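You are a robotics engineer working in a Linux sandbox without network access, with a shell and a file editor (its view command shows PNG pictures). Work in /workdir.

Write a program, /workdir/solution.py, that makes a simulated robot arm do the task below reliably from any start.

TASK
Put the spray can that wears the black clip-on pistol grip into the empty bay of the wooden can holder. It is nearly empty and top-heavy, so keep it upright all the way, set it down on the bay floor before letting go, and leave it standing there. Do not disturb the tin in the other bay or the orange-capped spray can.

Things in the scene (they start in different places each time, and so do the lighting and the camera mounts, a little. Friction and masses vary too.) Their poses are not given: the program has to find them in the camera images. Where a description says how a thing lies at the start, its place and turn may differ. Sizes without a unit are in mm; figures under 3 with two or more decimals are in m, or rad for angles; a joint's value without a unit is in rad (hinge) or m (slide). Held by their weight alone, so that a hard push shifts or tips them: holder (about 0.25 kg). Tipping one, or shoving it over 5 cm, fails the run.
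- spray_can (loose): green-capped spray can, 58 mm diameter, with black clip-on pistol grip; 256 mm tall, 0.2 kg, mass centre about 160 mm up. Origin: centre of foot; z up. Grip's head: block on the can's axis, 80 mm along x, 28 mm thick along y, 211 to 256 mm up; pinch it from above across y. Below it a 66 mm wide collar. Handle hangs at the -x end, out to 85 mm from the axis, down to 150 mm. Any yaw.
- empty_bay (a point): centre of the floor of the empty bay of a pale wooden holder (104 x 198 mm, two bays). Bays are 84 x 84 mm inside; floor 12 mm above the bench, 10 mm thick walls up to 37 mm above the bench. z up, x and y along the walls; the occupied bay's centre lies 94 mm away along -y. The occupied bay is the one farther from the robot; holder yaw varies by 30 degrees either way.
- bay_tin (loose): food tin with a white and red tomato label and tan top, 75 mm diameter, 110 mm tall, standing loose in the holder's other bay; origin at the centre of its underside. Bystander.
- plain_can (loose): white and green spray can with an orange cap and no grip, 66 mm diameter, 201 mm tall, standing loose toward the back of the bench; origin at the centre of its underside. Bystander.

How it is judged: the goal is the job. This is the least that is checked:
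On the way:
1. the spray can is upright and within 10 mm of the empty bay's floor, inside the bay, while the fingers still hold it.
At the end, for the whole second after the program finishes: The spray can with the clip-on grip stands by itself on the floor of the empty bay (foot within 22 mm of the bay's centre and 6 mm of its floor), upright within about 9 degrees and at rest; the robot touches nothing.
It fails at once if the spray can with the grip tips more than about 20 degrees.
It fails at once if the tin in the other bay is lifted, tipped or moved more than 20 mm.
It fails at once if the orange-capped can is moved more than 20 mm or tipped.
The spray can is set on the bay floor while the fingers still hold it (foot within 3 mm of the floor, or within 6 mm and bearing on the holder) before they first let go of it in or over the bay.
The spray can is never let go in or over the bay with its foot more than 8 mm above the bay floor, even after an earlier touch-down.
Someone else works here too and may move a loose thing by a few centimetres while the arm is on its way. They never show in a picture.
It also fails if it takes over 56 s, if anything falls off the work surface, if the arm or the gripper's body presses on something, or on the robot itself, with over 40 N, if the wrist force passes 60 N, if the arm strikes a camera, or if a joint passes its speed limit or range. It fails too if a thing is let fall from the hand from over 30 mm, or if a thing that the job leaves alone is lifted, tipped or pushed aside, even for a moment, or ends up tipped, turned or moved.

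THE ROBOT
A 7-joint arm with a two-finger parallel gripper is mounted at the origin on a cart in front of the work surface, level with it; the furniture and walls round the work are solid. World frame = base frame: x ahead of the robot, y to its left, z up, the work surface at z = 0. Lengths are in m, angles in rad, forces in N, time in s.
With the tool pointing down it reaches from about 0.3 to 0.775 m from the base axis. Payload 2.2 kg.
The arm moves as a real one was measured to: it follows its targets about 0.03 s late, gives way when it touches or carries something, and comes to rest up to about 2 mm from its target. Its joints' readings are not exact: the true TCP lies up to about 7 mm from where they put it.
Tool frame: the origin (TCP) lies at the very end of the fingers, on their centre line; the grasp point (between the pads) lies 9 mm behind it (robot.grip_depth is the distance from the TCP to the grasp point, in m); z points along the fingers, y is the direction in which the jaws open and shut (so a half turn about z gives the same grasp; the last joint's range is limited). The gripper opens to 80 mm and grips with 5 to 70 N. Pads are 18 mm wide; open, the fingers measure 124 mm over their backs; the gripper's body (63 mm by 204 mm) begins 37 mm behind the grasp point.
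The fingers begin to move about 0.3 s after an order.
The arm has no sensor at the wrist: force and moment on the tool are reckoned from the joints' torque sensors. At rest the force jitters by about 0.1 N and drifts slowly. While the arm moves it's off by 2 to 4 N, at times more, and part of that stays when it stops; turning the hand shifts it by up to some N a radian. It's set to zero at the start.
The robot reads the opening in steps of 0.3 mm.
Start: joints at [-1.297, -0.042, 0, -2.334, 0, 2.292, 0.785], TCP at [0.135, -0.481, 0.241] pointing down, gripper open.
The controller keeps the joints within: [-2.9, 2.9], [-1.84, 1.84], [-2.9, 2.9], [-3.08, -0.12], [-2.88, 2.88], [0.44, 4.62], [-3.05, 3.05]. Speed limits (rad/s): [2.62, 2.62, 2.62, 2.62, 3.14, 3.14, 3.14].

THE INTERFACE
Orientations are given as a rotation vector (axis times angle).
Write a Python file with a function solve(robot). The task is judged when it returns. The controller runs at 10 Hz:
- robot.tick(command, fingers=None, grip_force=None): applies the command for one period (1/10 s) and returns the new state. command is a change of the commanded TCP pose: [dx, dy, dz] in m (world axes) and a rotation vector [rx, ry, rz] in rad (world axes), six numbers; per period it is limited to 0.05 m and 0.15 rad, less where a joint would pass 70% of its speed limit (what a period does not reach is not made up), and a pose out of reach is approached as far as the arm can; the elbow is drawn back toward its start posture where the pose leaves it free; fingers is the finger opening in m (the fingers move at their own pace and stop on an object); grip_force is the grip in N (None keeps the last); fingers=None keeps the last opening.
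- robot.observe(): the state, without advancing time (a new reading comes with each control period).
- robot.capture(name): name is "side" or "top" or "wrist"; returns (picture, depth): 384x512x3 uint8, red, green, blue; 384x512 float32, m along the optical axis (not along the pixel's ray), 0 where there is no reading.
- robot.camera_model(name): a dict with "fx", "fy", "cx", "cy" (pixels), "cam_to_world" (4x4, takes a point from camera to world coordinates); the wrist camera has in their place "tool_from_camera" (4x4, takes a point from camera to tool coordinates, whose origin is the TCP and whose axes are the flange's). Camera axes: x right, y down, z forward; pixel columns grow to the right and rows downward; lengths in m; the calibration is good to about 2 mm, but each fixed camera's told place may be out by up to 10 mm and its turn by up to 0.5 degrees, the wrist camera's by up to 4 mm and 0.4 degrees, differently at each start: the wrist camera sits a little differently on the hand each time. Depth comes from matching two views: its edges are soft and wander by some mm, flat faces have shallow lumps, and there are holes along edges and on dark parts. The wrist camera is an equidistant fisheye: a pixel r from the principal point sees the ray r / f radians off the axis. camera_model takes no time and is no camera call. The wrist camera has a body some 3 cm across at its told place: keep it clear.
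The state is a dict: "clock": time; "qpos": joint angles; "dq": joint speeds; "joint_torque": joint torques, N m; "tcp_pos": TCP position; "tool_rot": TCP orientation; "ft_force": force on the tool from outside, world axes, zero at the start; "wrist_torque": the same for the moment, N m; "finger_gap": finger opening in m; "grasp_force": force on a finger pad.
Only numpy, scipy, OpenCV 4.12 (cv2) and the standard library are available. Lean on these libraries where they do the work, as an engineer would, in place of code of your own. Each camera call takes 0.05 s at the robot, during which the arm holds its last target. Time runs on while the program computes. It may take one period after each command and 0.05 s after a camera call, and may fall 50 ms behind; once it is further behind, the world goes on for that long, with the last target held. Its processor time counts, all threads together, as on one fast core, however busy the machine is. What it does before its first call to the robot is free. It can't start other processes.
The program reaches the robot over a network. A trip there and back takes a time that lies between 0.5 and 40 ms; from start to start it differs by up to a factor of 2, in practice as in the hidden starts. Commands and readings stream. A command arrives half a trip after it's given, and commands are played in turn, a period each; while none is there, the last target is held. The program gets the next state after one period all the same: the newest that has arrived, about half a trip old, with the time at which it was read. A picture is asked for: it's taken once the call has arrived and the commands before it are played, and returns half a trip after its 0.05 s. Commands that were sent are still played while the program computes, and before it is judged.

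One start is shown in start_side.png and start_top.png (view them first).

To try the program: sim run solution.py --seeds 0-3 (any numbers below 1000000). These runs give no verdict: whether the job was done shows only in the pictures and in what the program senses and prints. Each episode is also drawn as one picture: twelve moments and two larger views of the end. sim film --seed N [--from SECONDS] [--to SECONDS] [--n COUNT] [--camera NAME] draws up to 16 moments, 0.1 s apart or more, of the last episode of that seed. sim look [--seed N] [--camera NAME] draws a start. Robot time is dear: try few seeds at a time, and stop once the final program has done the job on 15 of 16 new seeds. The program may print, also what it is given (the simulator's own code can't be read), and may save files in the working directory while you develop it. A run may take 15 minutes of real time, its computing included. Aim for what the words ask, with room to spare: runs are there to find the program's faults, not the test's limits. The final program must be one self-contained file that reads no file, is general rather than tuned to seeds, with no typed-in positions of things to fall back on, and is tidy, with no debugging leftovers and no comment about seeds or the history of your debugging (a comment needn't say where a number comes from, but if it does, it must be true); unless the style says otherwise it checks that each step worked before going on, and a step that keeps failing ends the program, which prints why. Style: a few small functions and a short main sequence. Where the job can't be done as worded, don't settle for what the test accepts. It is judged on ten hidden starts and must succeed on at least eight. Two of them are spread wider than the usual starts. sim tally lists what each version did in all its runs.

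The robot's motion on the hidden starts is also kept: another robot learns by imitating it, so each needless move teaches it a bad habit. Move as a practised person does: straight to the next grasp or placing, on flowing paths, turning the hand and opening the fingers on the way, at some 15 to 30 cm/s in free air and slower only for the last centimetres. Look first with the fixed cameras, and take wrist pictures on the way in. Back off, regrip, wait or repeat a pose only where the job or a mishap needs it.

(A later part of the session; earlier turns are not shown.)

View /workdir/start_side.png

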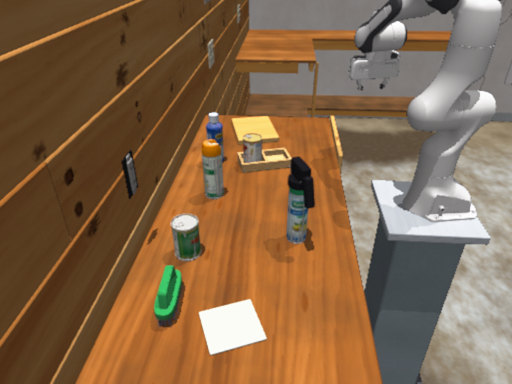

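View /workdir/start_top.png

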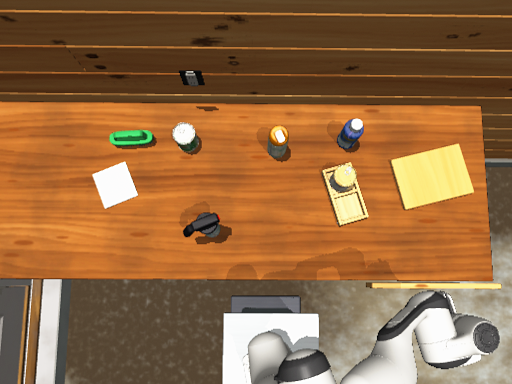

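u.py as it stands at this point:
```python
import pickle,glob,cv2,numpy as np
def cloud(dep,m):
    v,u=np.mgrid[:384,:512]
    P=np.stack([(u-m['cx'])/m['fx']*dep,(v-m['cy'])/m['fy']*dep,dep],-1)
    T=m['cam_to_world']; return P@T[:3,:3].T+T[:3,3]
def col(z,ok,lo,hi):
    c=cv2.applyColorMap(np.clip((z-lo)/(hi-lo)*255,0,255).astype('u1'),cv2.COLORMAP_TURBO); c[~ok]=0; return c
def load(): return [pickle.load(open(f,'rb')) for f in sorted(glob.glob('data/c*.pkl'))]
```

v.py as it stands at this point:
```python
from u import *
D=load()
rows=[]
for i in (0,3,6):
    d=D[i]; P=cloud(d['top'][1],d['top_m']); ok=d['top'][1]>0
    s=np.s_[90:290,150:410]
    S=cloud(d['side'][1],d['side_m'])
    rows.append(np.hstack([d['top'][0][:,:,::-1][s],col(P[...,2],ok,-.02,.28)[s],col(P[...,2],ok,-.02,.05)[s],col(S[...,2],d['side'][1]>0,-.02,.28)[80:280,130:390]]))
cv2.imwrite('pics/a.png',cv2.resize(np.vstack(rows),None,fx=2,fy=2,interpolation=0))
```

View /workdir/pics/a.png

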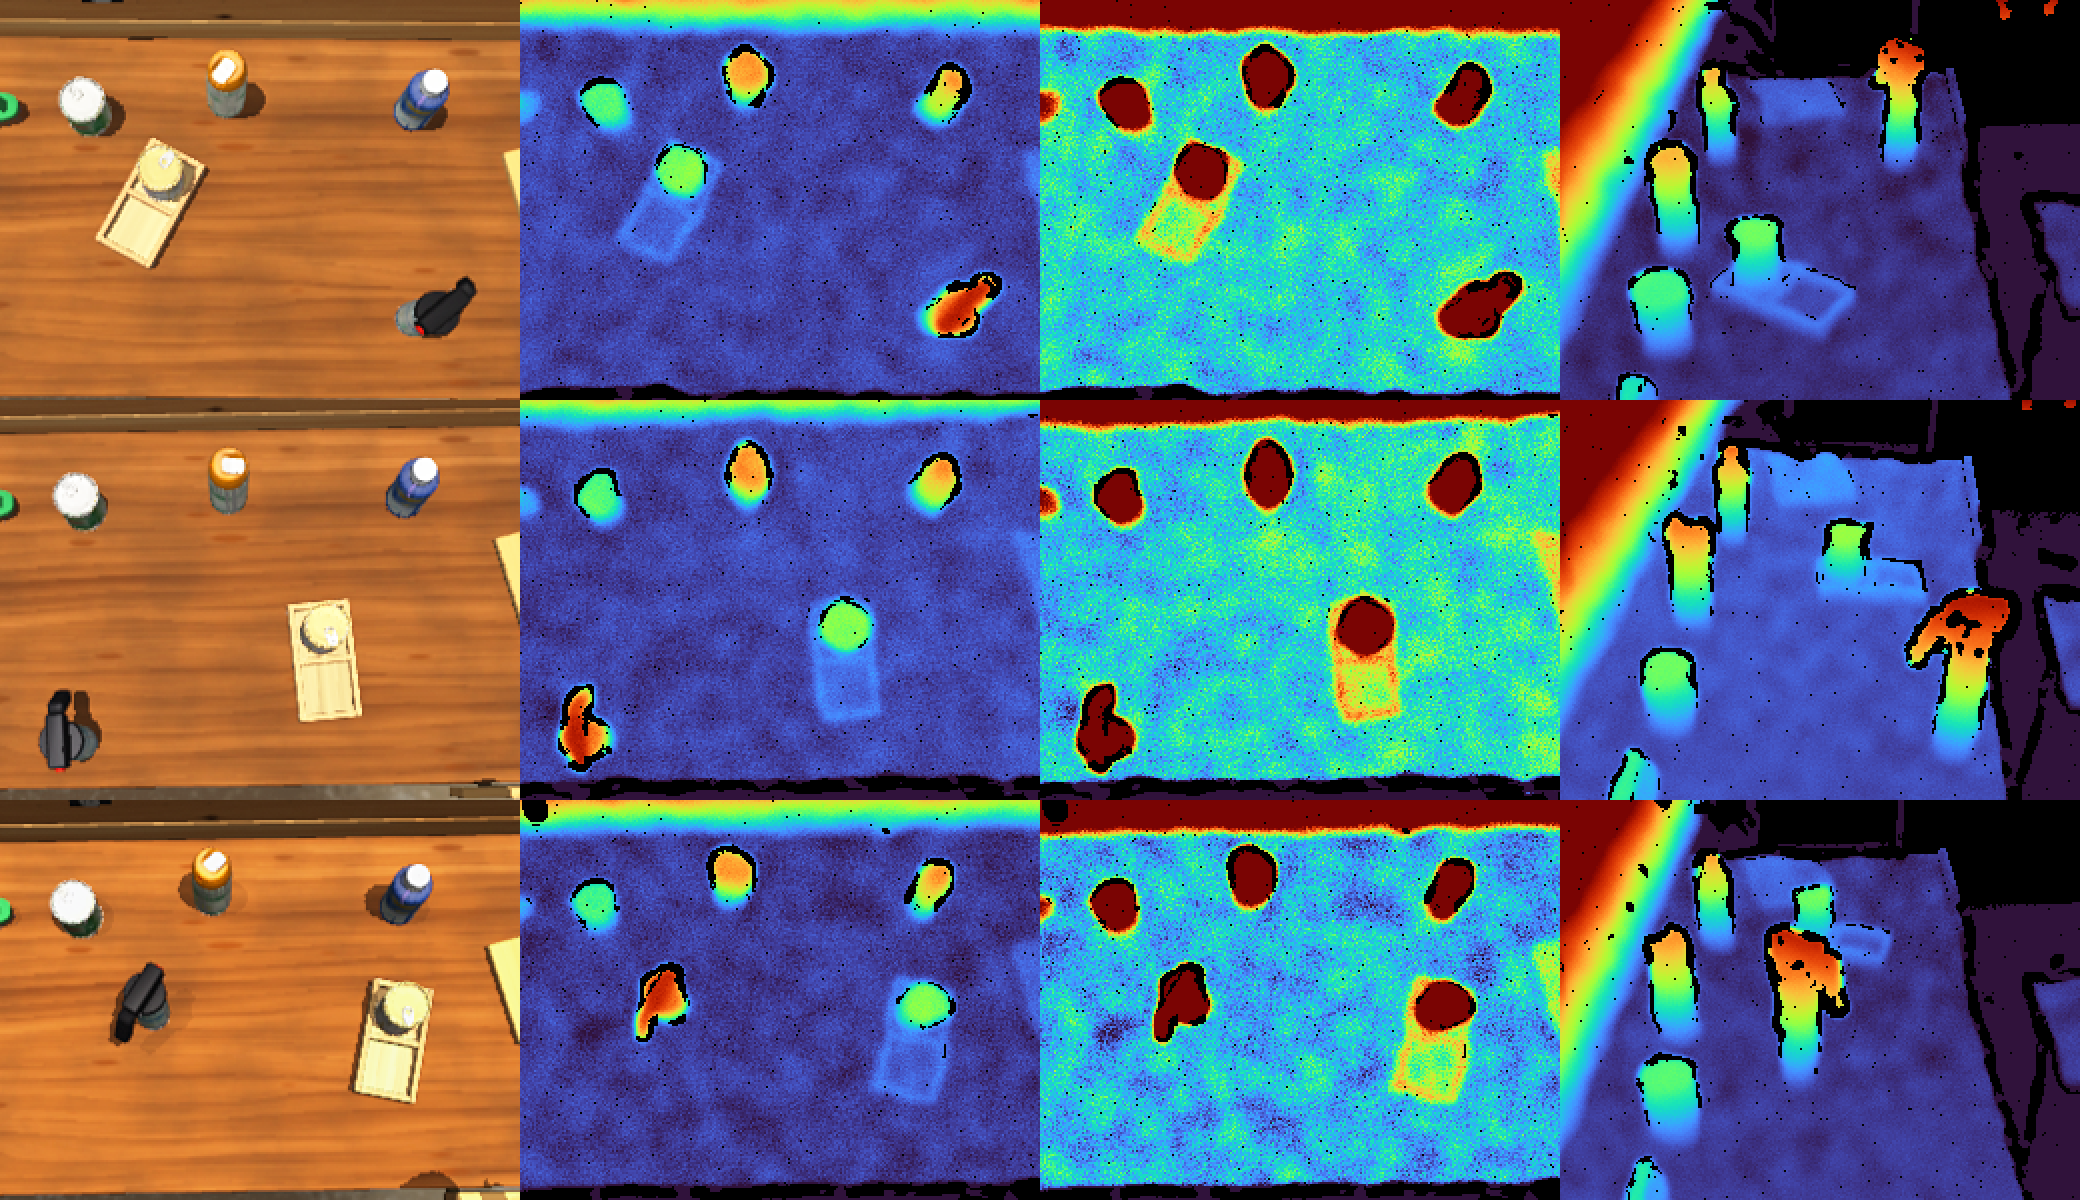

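```bash
cd /workdir; cat > v.py <<'E'
from u import *
from scipy import ndimage as ni
D=load()
tiles=[]
for d in D:
    P=cloud(d['top'][1],d['top_m']); ok=d['top'][1]>0; im=d['top'][0]
    b=ok&(abs(P[...,2])<.03)&(P[...,0]>.3)
    Q=P[b]; A=np.c_[Q[:,:2],np.ones(len(Q))]; k=np.ones(len(Q),bool)
    for _ in range(3):
        c=np.linalg.lstsq(A[k],Q[k,2],rcond=None)[0]; k=abs(A@c-Q[:,2])<.01
    print('plane',c.round(4),Q[k].min(0).round(2),Q[k].max(0).round(2))
    P[...,2]-=P[...,:2]@c[:2]+c[2]
    L,n=ni.label(ok&(P[...,2]>.06))
    for i in range(1,n+1):
        q=P[L==i]
        if len(q)<40: continue
        t=np.percentile(q[:,2],92); tp=q[:,2]>t-.025
        if q[:,0].mean()>.25 and len(q)<3000: print('  ',len(q),q[tp].mean(0).round(3),round(t,3),np.median(im[L==i][tp],0))
cv2.imwrite('pics/a.png',np.hstack([D[0]['wrist'][0][:,:,::-1],col(D[0]['wrist'][1],D[0]['wrist'][1]>0,0,.3)]))
E
python v.py
```

View /workdir/pics/a.png

```text
plane [-0.0005  0.0003  0.0004] [ 0.3  -0.83 -0.01] [0.91 0.99 0.01]
   409 [0.773 0.057 0.19 ] 0.197 [252.  206.  111.5]
   355 [ 0.756 -0.264  0.185] 0.191 [254. 254. 254.]
   385 [0.745 0.291 0.1  ] 0.109 [250. 249. 245.]
   209 [0.754 0.482 0.076] 0.087 [ 72.  213.5 109.5]
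   474 [0.629 0.162 0.115] 0.123 [251. 241. 157.]
   588 [ 0.4   -0.253  0.248] 0.255 [40. 38. 39.]
plane [0.0042 0.0028 0.0043] [ 0.3  -0.85 -0.01] [0.91 0.98 0.02]
   414 [0.772 0.005 0.19 ] 0.198 [253.  209.5 111. ]
   386 [ 0.755 -0.259  0.188] 0.196 [254. 254. 253.]
   451 [0.747 0.296 0.108] 0.115 [250. 248. 243.]
   189 [0.755 0.488 0.076] 0.087 [ 70. 218. 110.]
   390 [0.643 0.104 0.117] 0.125 [250. 236. 146.]
   420 [ 0.5   -0.184  0.242] 0.25 [36. 35. 36.]
plane [ 0.0006  0.0052 -0.0093] [ 0.3  -0.84 -0.02] [0.89 0.97 0.01]
   445 [ 0.802 -0.011  0.19 ] 0.197 [251.  199.   94.5]
   385 [ 0.742 -0.249  0.185] 0.193 [254. 254. 253.]
   444 [0.735 0.305 0.103] 0.11 [246. 243. 231.]
   192 [0.737 0.506 0.077] 0.088 [ 67. 207.  98.]
   442 [ 0.678 -0.05   0.115] 0.123 [250. 236. 140.]
   506 [0.541 0.217 0.245] 0.253 [36. 35. 35.]
plane [-0.0014 -0.0062  0.0022] [ 0.3  -0.85 -0.01] [0.9  0.98 0.02]
   435 [0.758 0.034 0.19 ] 0.199 [249. 197. 101.]
   394 [ 0.75  -0.271  0.185] 0.193 [254. 254. 254.]
   352 [0.741 0.283 0.102] 0.111 [250. 248. 246.]
   200 [0.745 0.473 0.074] 0.084 [ 68.  209.  108.5]
   493 [ 0.516 -0.119  0.114] 0.122 [254. 247. 175.]
   496 [0.343 0.29  0.25 ] 0.257 [85. 82. 86.]
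plane [-0.0015  0.0005 -0.0057] [ 0.3  -0.86 -0.02] [0.89 0.95 0.  ]
   406 [0.76  0.085 0.187] 0.195 [246. 212. 117.]
   396 [ 0.738 -0.257  0.188] 0.195 [246. 246. 246.]
   421 [0.731 0.292 0.107] 0.115 [247. 248. 247.]
   205 [0.739 0.483 0.075] 0.086 [ 68. 224. 113.]
   455 [ 0.559 -0.092  0.25 ] 0.258 [45. 43. 46.]
   400 [0.519 0.173 0.114] 0.122 [248. 248. 175.]
plane [ 0.0019 -0.0037 -0.0056] [ 0.3  -0.85 -0.02] [0.9  0.99 0.01]
   343 [0.752 0.055 0.19 ] 0.197 [237. 191. 114.]
   391 [ 0.751 -0.266  0.183] 0.191 [238. 235. 234.]
   370 [0.74  0.292 0.102] 0.11 [239. 236. 235.]
   193 [0.742 0.486 0.075] 0.086 [ 68.  185.5  94.5]
   437 [0.596 0.234 0.12 ] 0.128 [240. 236. 166.]
   479 [ 0.546 -0.261  0.25 ] 0.257 [65. 51. 47.]
plane [-0.0011 -0.0008 -0.0025] [ 0.3  -0.86 -0.01] [0.9  0.98 0.01]
   407 [0.766 0.06  0.192] 0.199 [249.  212.5 101.5]
   340 [ 0.744 -0.264  0.19 ] 0.198 [249. 250. 250.]
   358 [0.741 0.291 0.1  ] 0.107 [249. 250. 250.]
   222 [0.746 0.478 0.076] 0.087 [ 72. 227. 113.]
   476 [0.558 0.172 0.247] 0.254 [60. 57. 57.]
   458 [ 0.554 -0.248  0.117] 0.126 [249. 250. 174.]
plane [0.0094 0.0006 0.0007] [ 0.3  -0.86 -0.01] [0.9  0.93 0.02]
   397 [0.749 0.031 0.188] 0.195 [243.  196.5 119.5]
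   476 [ 0.75  -0.258  0.188] 0.196 [214.5 208.5 206.5]
   407 [0.742 0.291 0.1  ] 0.108 [245. 244. 239.]
   215 [0.749 0.484 0.076] 0.087 [ 62. 201. 100.]
   479 [0.432 0.156 0.247] 0.255 [56. 56. 57.]
   482 [ 0.473 -0.297  0.113] 0.121 [246. 238. 150.]
plane [-0.0006  0.      0.0039] [ 0.3  -0.87 -0.01] [0.9  0.96 0.01]
   374 [ 0.748 -0.264  0.187] 0.195 [249.5 250.  252. ]
   439 [0.744 0.004 0.187] 0.194 [249. 214.  99.]
   441 [0.743 0.288 0.1  ] 0.107 [250. 250. 246.]
   175 [0.748 0.479 0.074] 0.085 [ 79. 230. 110.]
   453 [0.551 0.307 0.114] 0.122 [250. 251. 172.]
   540 [ 0.422 -0.248  0.248] 0.256 [56.  52.  52.5]
plane [ 0.0008  0.0067 -0.005 ] [ 0.3  -0.88 -0.02] [0.9  0.96 0.01]
   364 [0.782 0.009 0.185] 0.193 [253. 215. 122.]
   411 [ 0.748 -0.256  0.187] 0.196 [254. 254. 254.]
   428 [0.738 0.296 0.105] 0.113 [247.  243.5 236.5]
   434 [0.732 0.15  0.115] 0.122 [250. 235. 147.]
   219 [0.745 0.499 0.08 ] 0.09 [ 85. 210. 107.]
   539 [ 0.446 -0.162  0.247] 0.255 [64.5 54.  52. ]
plane [ 0.0052 -0.0014 -0.0037] [ 0.3  -0.83 -0.01] [0.91 1.02 0.01]
   489 [0.8   0.088 0.189] 0.196 [245.5 196.   89. ]
   379 [ 0.759 -0.257  0.19 ] 0.198 [250. 249. 248.]
   402 [0.751 0.294 0.103] 0.111 [250. 250. 248.]
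   440 [ 0.731 -0.039  0.114] 0.123 [250.  250.  179.5]
   175 [0.759 0.489 0.074] 0.085 [ 68. 222. 111.]
   487 [0.512 0.249 0.245] 0.253 [57. 56. 58.]
plane [-0.0035 -0.0007 -0.0032] [ 0.3  -0.83 -0.02] [0.89 0.98 0.01]
   379 [ 0.739 -0.255  0.188] 0.195 [253. 253. 252.]
   445 [0.728 0.295 0.101] 0.109 [244. 242. 237.]
   417 [ 0.704 -0.019  0.194] 0.201 [250. 197. 102.]
   209 [0.732 0.487 0.076] 0.086 [ 67. 206. 105.]
   561 [ 0.587 -0.224  0.25 ] 0.256 [31. 31. 33.]
   487 [0.536 0.126 0.117] 0.124 [245. 229. 140.]
```

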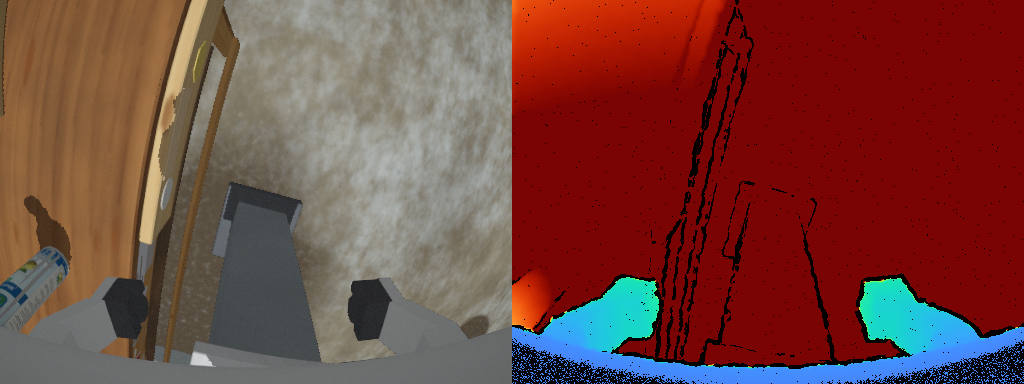

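```bash
cd /workdir; cat > rec.py <<'E'
import numpy as np, pickle, time, cv2
from scipy.spatial.transform import Rotation as R
from scipy import ndimage as ni
def cloud(dep,m):
    v,u=np.mgrid[:384,:512]
    P=np.stack([(u-m['cx'])/m['fx']*dep,(v-m['cy'])/m['fy']*dep,dep],-1)
    T=m['cam_to_world']; return P@T[:3,:3].T+T[:3,3]
def solve(robot):
    im,dep=robot.capture('top'); m=robot.camera_model('top'); P=cloud(dep,m)
    L,n=ni.label((dep>0)&(P[...,2]>.06))
    for i in range(1,n+1):
        q=P[L==i]
        if not 100<len(q)<3000 or q[:,0].mean()<.25: continue
        t=np.percentile(q[:,2],92); tp=q[:,2]>t-.025; c=np.median(im[L==i][tp],0)
        if .23<t<.28: can=q[tp].mean(0); h=q[q[:,2]>.22][:,:2]; e=np.linalg.eigh(np.cov(h.T))[1][:,1]
        if .1<t<.14 and c[0]-c[2]>40: tin=q[tp].mean(0)
    s=robot.observe(); p=s['tcp_pos'].copy(); r=R.from_rotvec(s['tool_rot']); log=[];pics=[]
    yaw=np.arctan2(r.as_matrix()[1,0],r.as_matrix()[0,0])
    def snap():
        a=robot.observe(); pic=robot.capture('wrist'); b=robot.observe(); pics.append((pic,a,b,len(log)))
    def go(g,y,v=.22,at=()):
        nonlocal p,yaw
        n=max(4,int(max(np.linalg.norm(g-p)/v,abs(y-yaw)/.9)*15)); p0=p.copy(); y0=yaw
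        for k in range(1,n+1):
            u=k/n; u=u*u*(3-2*u); pn=p0+(g-p0)*u; yn=y0+(y-y0)*u
            s=robot.tick(np.r_[pn-p,0,0,yn-yaw]); p=pn; yaw=yn; log.append((s,p.copy(),yaw))
            if k in [int(a*n) for a in at]: snap()
    def rest(k=3):
        for _ in range(k): log.append((robot.tick(np.zeros(6)),p.copy(),yaw))
    cy=np.arctan2(e[1],e[0]); b=np.arctan2(can[1],can[0]); cy=b+(cy-b+np.pi/2)%np.pi-np.pi/2
    go(np.array([.3,-.35,.38]),yaw)
    go(np.r_[can[:2],.38],cy,at=(.6,.8)); rest(); snap()
    go(np.r_[can[:2],.33],cy,at=(.5,)); rest(); snap()
    go(np.r_[can[:2],.285],cy,at=(.5,)); rest(); snap()
    go(np.r_[can[:2],.38],cy)
    go(np.r_[tin[:2]-[.09,0],.38],cy,at=(.4,.6,.8)); rest(); snap()
    pickle.dump(dict(top=(im,dep),top_m=m,wm=robot.camera_model('wrist'),log=log,pics=pics),open('data/r%d.pkl'%time.time_ns(),'wb'))
E
sim run rec.py --seeds 0-3
cat > v.py <<'E'
from u import *
D=[pickle.load(open(f,'rb')) for f in sorted(glob.glob('data/r*.pkl'))]
rows=[]
for d in D:
    rows.append(np.hstack([d['pics'][i][0][0][:,:,::-1] for i in (2,4,6,10)]))
cv2.imwrite('pics/a.png',np.vstack(rows))
rows=[]
for d in D:
    rows.append(np.hstack([col(d['pics'][i][0][1],d['pics'][i][0][1]>0,*r) for i,r in ((2,(.17,.3)),(4,(.12,.25)),(6,(.08,.2)),(10,(.3,.5)))]))
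cv2.imwrite('pics/b.png',np.vstack(rows))
d=D[0]
for pic,a,b,k in d['pics']: print(k,a['clock'],b['clock'],d['log'][min(k,len(d['log'])-1)][0]['clock'],(b['tcp_pos']-d['log'][k-1][1]).round(4),(d['log'][k-1][1]-d['log'][k-2][1]).round(4))
E
python v.py
```

View /workdir/pics/a.png

View /workdir/pics/b.png

```text
seed 0: ran (10.48 s, 0.12 s of it while the program computed)
  peaks (forces smoothed over 0.04 s; joint_speed as a share of its limit): {'wrist_N': 4.35, 'joint_speed': 0.23}
seed 1: ran (12.62 s, 0.07 s of it while the program computed)
  peaks (forces smoothed over 0.04 s; joint_speed as a share of its limit): {'wrist_N': 4.57, 'joint_speed': 0.21}
seed 2: ran (10.33 s, 0.07 s of it while the program computed)
  peaks (forces smoothed over 0.04 s; joint_speed as a share of its limit): {'wrist_N': 3.76, 'joint_speed': 0.27}
seed 3: ran (13.91 s, 0.07 s of it while the program computed)
  peaks (forces smoothed over 0.04 s; joint_speed as a share of its limit): {'wrist_N': 3.73, 'joint_speed': 0.25}; upsets: ['spray_can was moved 25 mm at 7.9 s']
seed 0 drawn, picture: /workdir/pics/film_16_0.png
seed 1 drawn, picture: /workdir/pics/film_16_1.png
seed 2 drawn, picture: /workdir/pics/film_16_2.png
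seed 3 drawn, picture: /workdir/pics/film_16_3.png
4 run
22 2.3333 2.4083 2.5083 [ 0.002   0.003  -0.0003] [0.0166 0.0161 0.    ]
24 2.6083 2.6917 2.7917 [ 0.0033  0.004  -0.0008] [0.0133 0.0129 0.    ]
29 3.1917 3.275 3.375 [-0.0002 -0.0003 -0.0001] [0. 0. 0.]
31 3.475 3.55 3.65 [-0.0006 -0.0001 -0.0003] [ 0.      0.     -0.0172]
36 4.05 4.125 4.225 [ 0.0004 -0.0004 -0.0002] [0. 0. 0.]
38 4.325 4.4083 4.5083 [-0.0006  0.0003 -0.0011] [ 0.      0.     -0.0155]
43 4.9083 4.9917 5.0917 [ 0.0004 -0.0004 -0.0002] [0. 0. 0.]
60 6.6917 6.775 6.875 [ 0.0013  0.0031 -0.0007] [0.0066 0.0198 0.    ]
66 7.375 7.45 7.55 [-0.0002  0.0036 -0.0006] [0.007 0.021 0.   ]
72 8.05 8.1333 8.2333 [ 0.0002  0.003  -0.0011] [0.005  0.0149 0.    ]
81 9.0333 9.1167 9.0333 [-0.     -0.0005 -0.0005] [0. 0. 0.]
```

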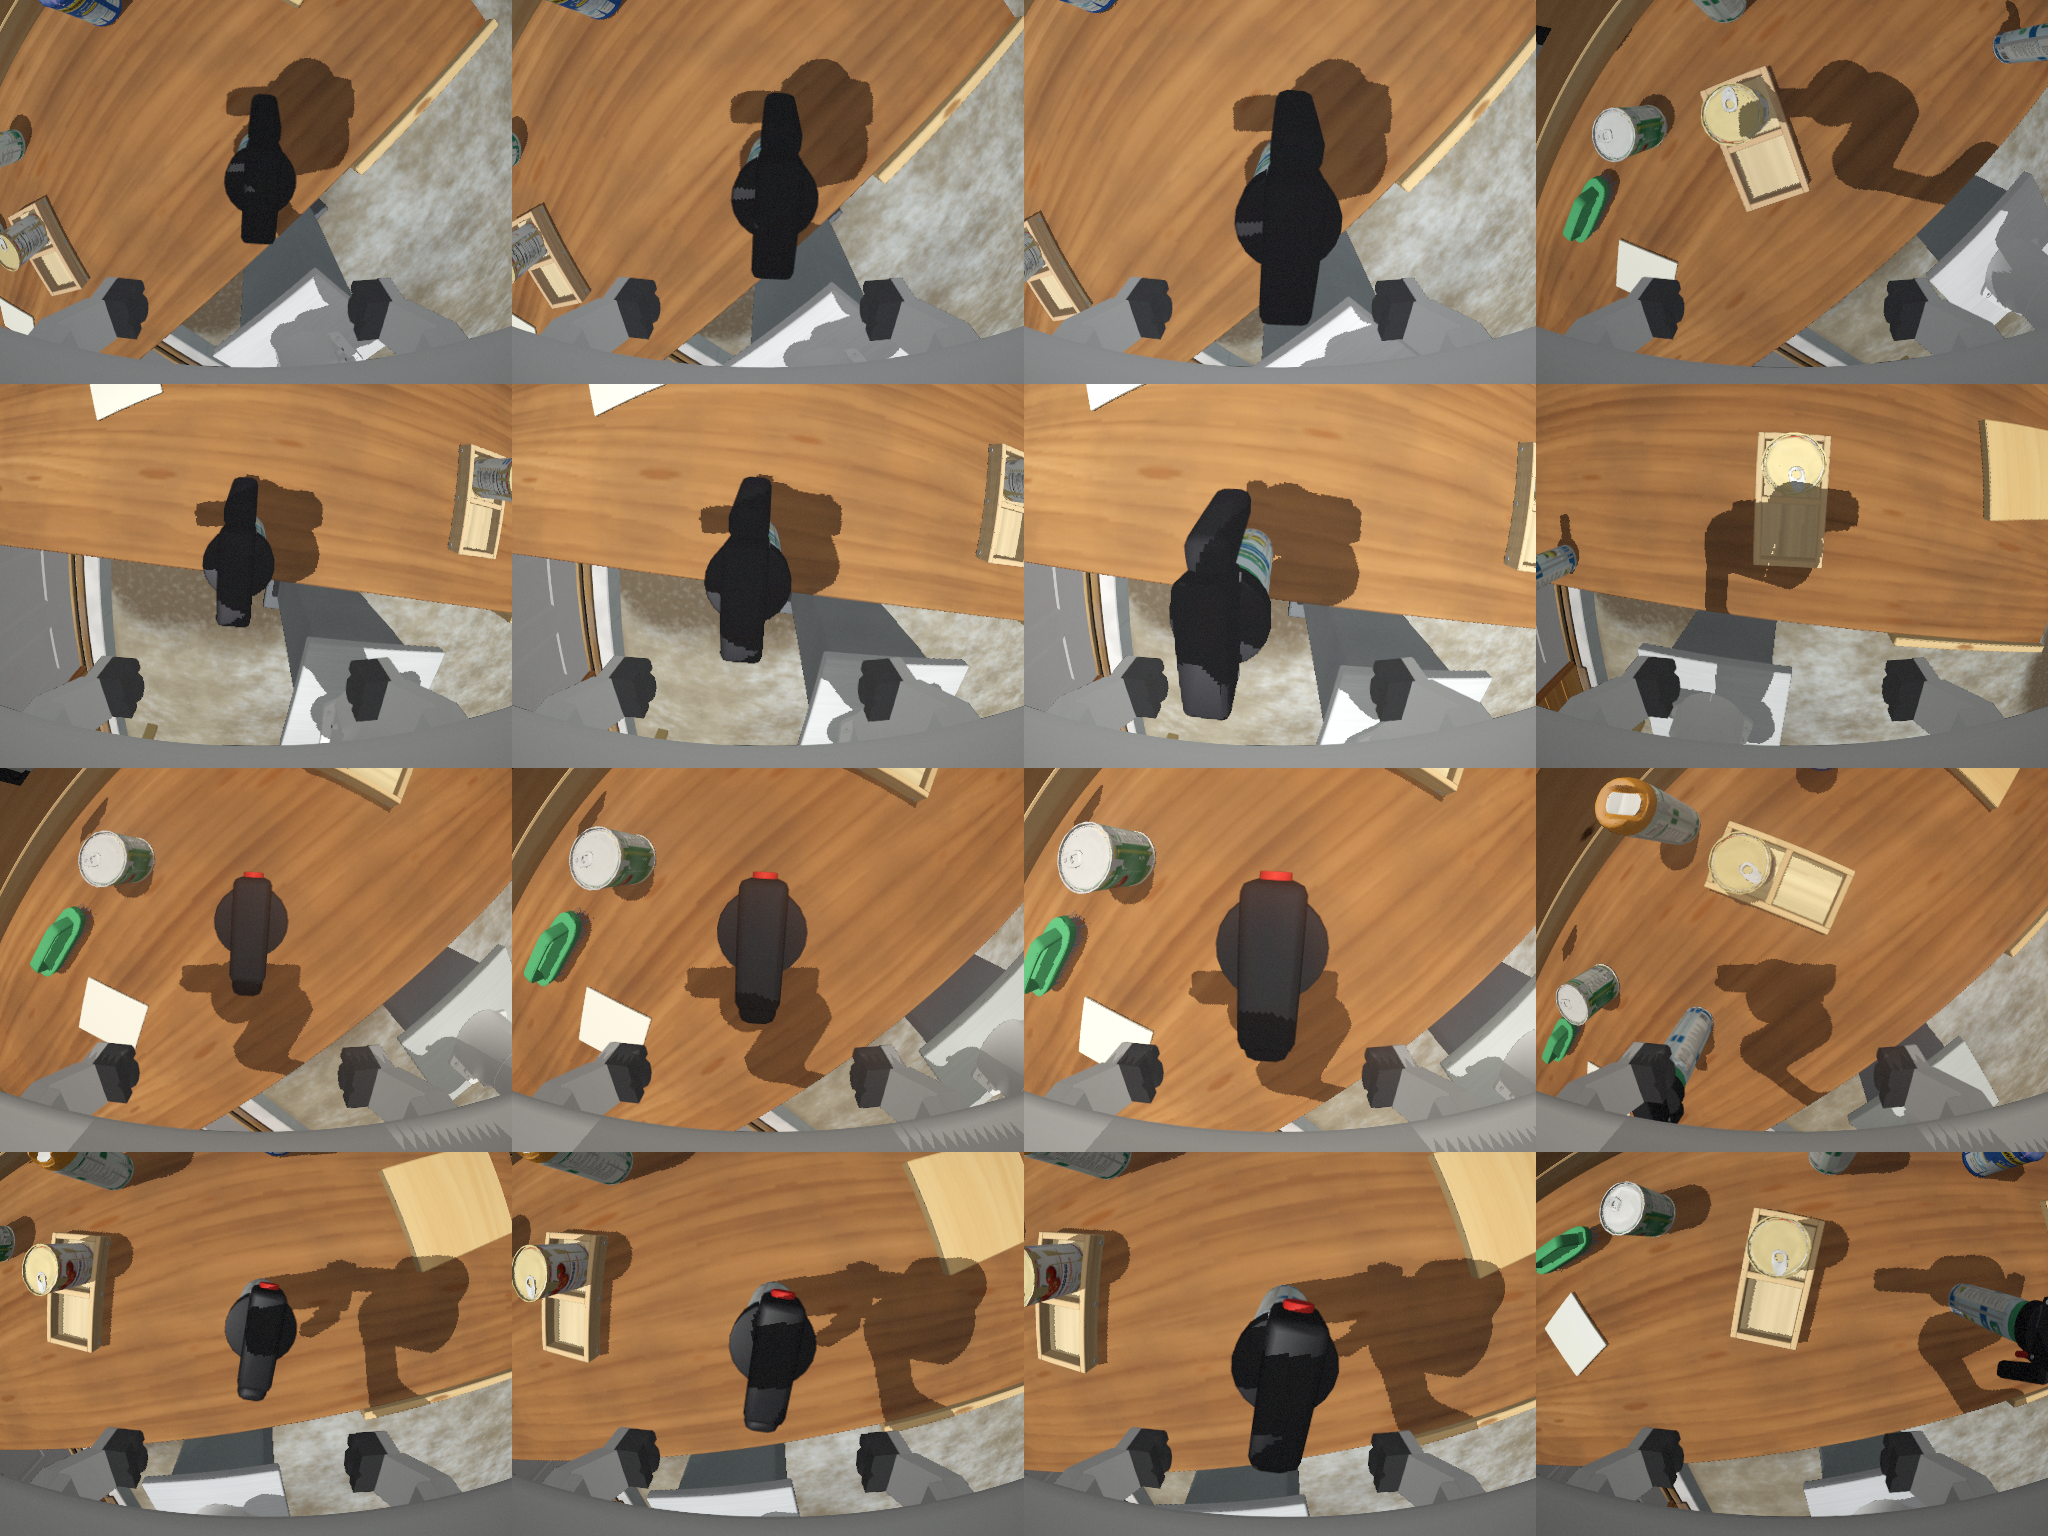

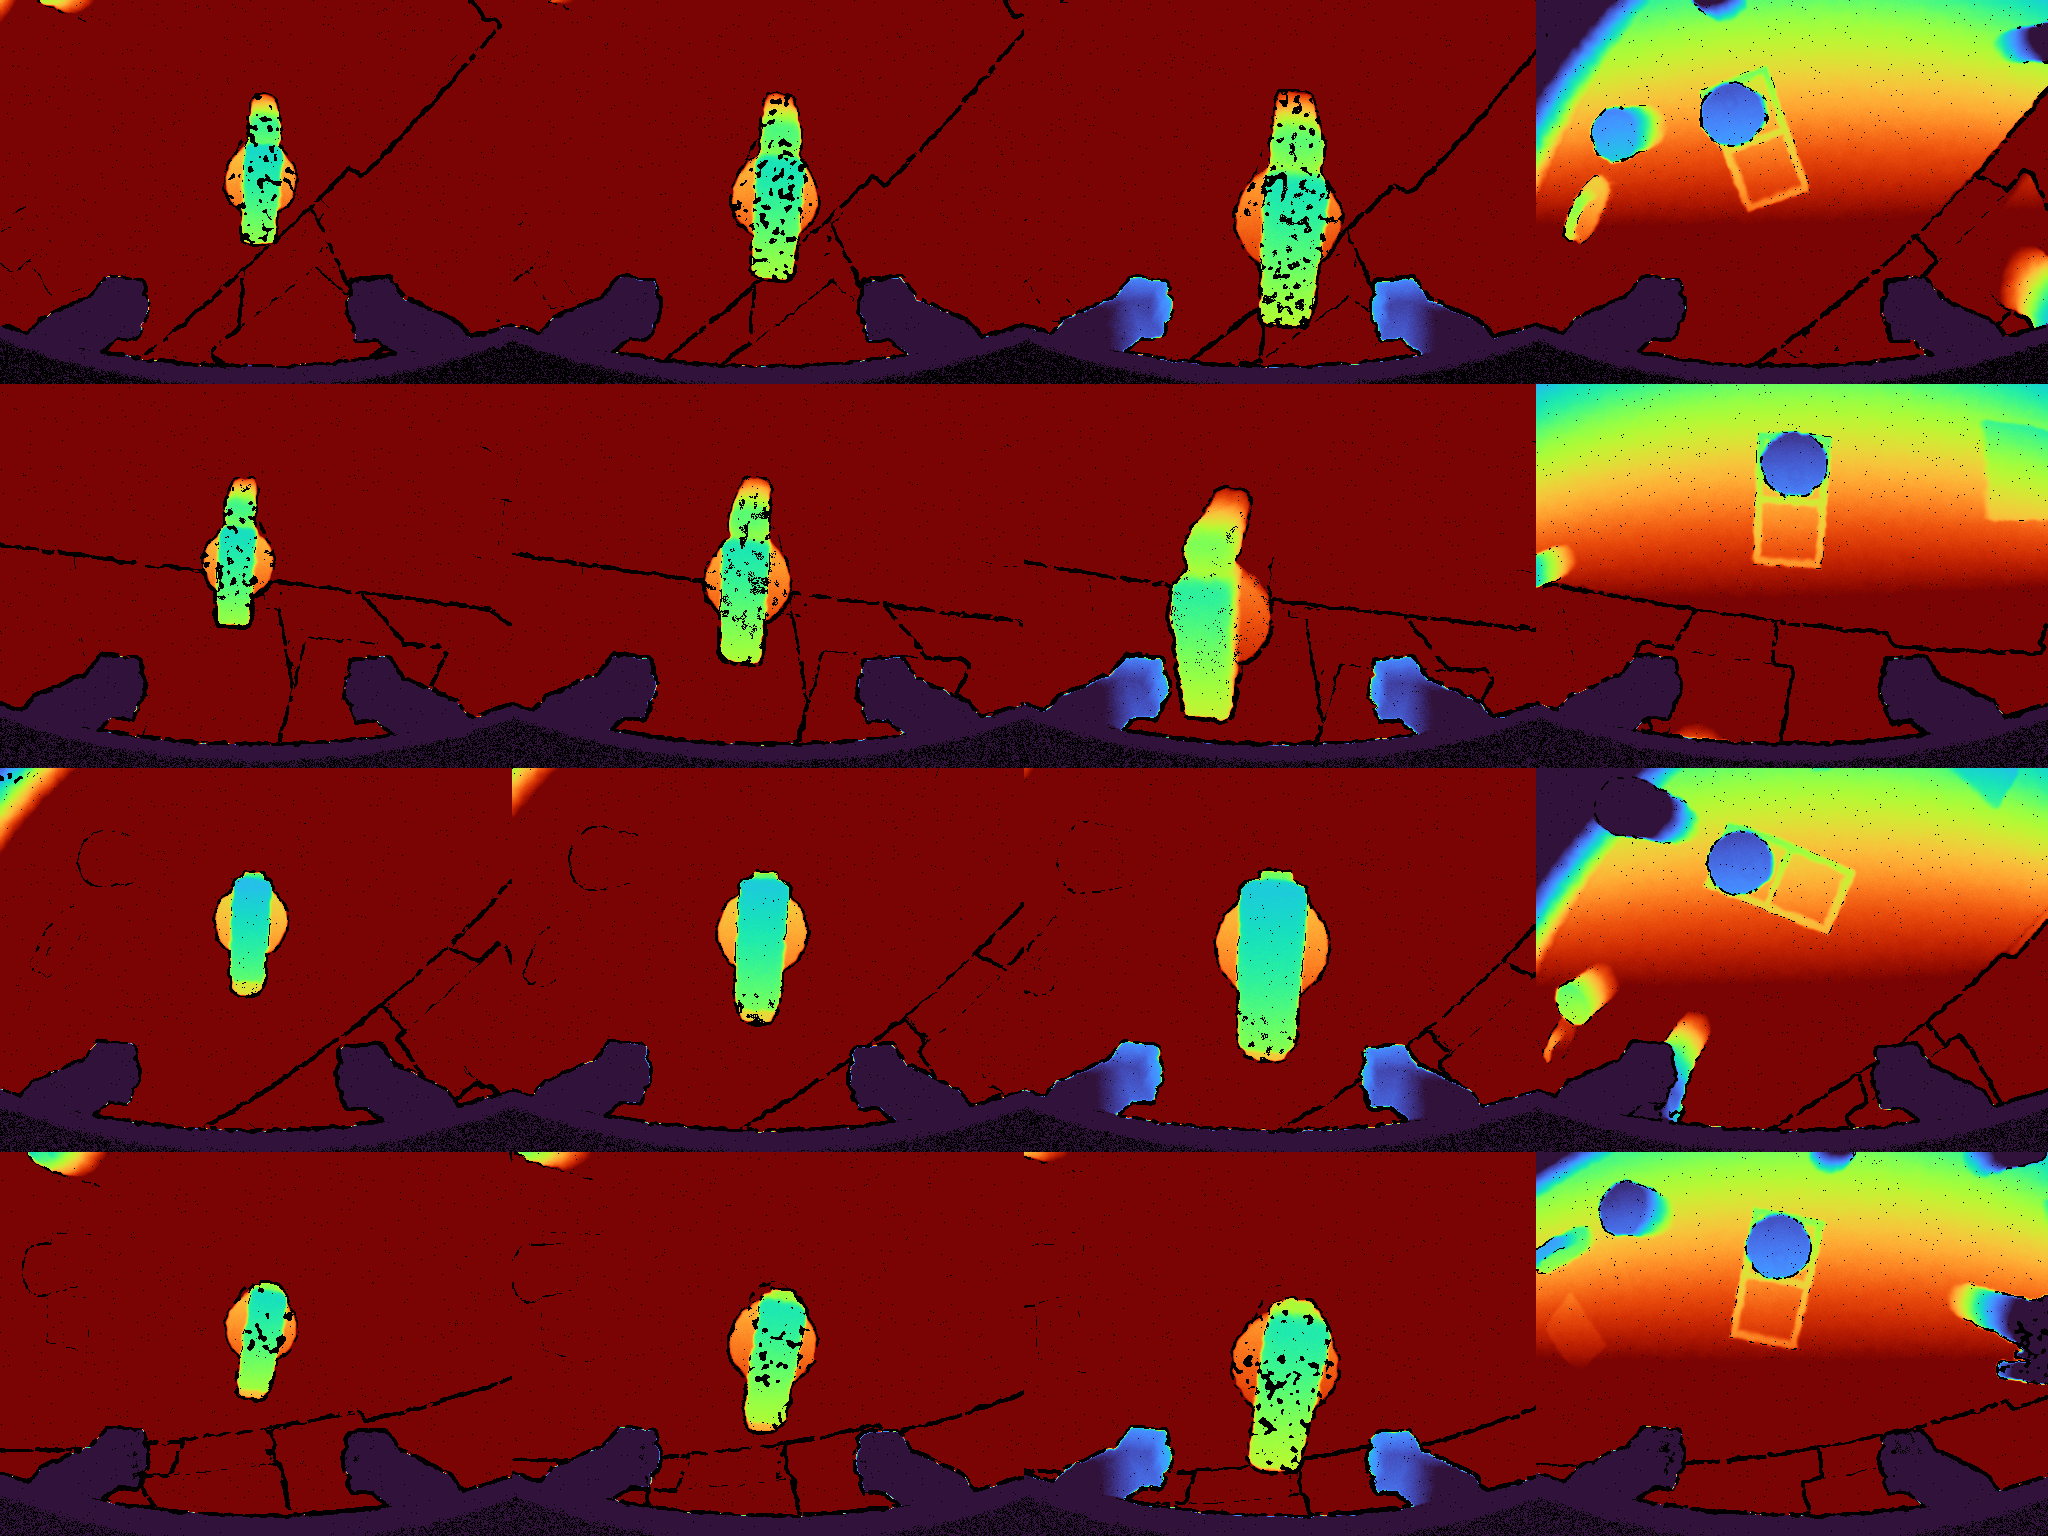

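```bash
cd /workdir; cat >> u.py <<'E'
from scipy.spatial.transform import Rotation as R
def wcloud(dep,m,s=None):
    v,u=np.mgrid[:384,:512]
    a=(u-m['cx'])/m['fx']; b=(v-m['cy'])/m['fy']; r=np.hypot(a,b)+1e-9; k=np.tan(r)/r
    P=np.stack([a*k*dep,b*k*dep,dep],-1); T=m['tool_from_camera']; P=P@T[:3,:3].T+T[:3,3]
    if s is None: return P
    return P@R.from_rotvec(s['tool_rot']).as_matrix().T+s['tcp_pos']
def loadr(p='r'): return [pickle.load(open(f,'rb')) for f in sorted(glob.glob(f'data/{p}*.pkl'))]
E
cat > v.py <<'E'
from u import *
D=loadr(); rows=[]
for d in D:
    t=[]
    for i in (4,6):
        pic,a,b,k=d['pics'][i]; P=wcloud(pic[1],d['wm'],b); ok=(pic[1]>0)&(P[...,2]>.1)&(P[...,2]<.27)&(np.hypot(*(P[...,:2]-b['tcp_pos'][:2]).transpose(2,0,1))<.11)
        q=P[ok]; h=q[q[:,2]>.243]; c=h[:,:2].mean(0); e=np.linalg.eigh(np.cov(h[:,:2].T))[1][:,1]
        if ((q[:,:2]-c)@e).mean()>0 and 0:e=-e
        x=(q[:,:2]-c)@e; y=(q[:,:2]-c)@[-e[1],e[0]]
        A=np.zeros((400,500,3),'u1'); o=np.argsort(q[:,2]); cc=col(q[:,2:],np.ones((len(q),1),bool),.17,.265)[:,0]
        for j in o: cv2.circle(A,(int(250+x[j]*2500),int(100-y[j]*2500)),1,cc[j].tolist(),-1); cv2.circle(A,(int(250+x[j]*2500),int(200+(.265-q[j,2])*2500)),0,(255,255,255) if abs(y[j])<.01 else (0,0,255),-1)
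        t.append(A); print(np.percentile(h[:,2],[50,90]).round(4), np.median(P[(abs(P[...,2])<.02)&(pic[1]>0)][:,2]).round(4))
    rows.append(np.vstack(t))
    F=wcloud(pic[1],d['wm']); 
    for sg in (1,-1):
        f=F[(pic[1]>0)&(F[...,2]<.008)&(F[...,2]>-.018)&(F[...,1]*sg>.03)&(F[...,1]*sg<.07)&(abs(F[...,0])<.02)]
        print(' finger',len(f),np.percentile(f,[3,50,97],axis=0).T.round(4).tolist())
cv2.imwrite('pics/a.png',np.hstack(rows))
E
python v.py
```

View /workdir/pics/a.png

```text
[0.2608 0.2618] 0.0087
[0.2604 0.2614] 0.0082
 finger 1377 [[-0.0118, 0.0056, 0.0078], [0.0411, 0.0435, 0.0571], [-0.0177, -0.0113, 0.0005]]
 finger 1318 [[-0.0124, 0.005, 0.0076], [-0.0536, -0.0396, -0.0376], [-0.0176, -0.0116, -0.0012]]
[0.2601 0.2611] 0.0047
[0.26  0.261] 0.0044
 finger 1453 [[-0.0122, 0.0082, 0.0098], [0.0403, 0.0433, 0.0553], [-0.0178, -0.0114, 0.0015]]
 finger 1407 [[-0.0121, 0.0061, 0.0097], [-0.0562, -0.041, -0.0392], [-0.0178, -0.0114, 0.0012]]
[0.2596 0.2605] 0.0041
[0.2596 0.2606] 0.004
 finger 1848 [[-0.0115, 0.0047, 0.0079], [0.0373, 0.041, 0.0536], [-0.0179, -0.0132, 0.0002]]
 finger 1714 [[-0.0112, 0.0037, 0.0076], [-0.0569, -0.0445, -0.0422], [-0.0179, -0.0124, -0.0]]
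[0.2579 0.2588] 0.0017
[0.258 0.259] 0.0019
 finger 2198 [[-0.0115, 0.0019, 0.006], [0.0404, 0.0445, 0.0545], [-0.0176, -0.0141, -0.0004]]
 finger 2185 [[-0.0116, 0.0016, 0.0063], [-0.0543, -0.0432, -0.0395], [-0.0176, -0.0133, 0.0011]]
```

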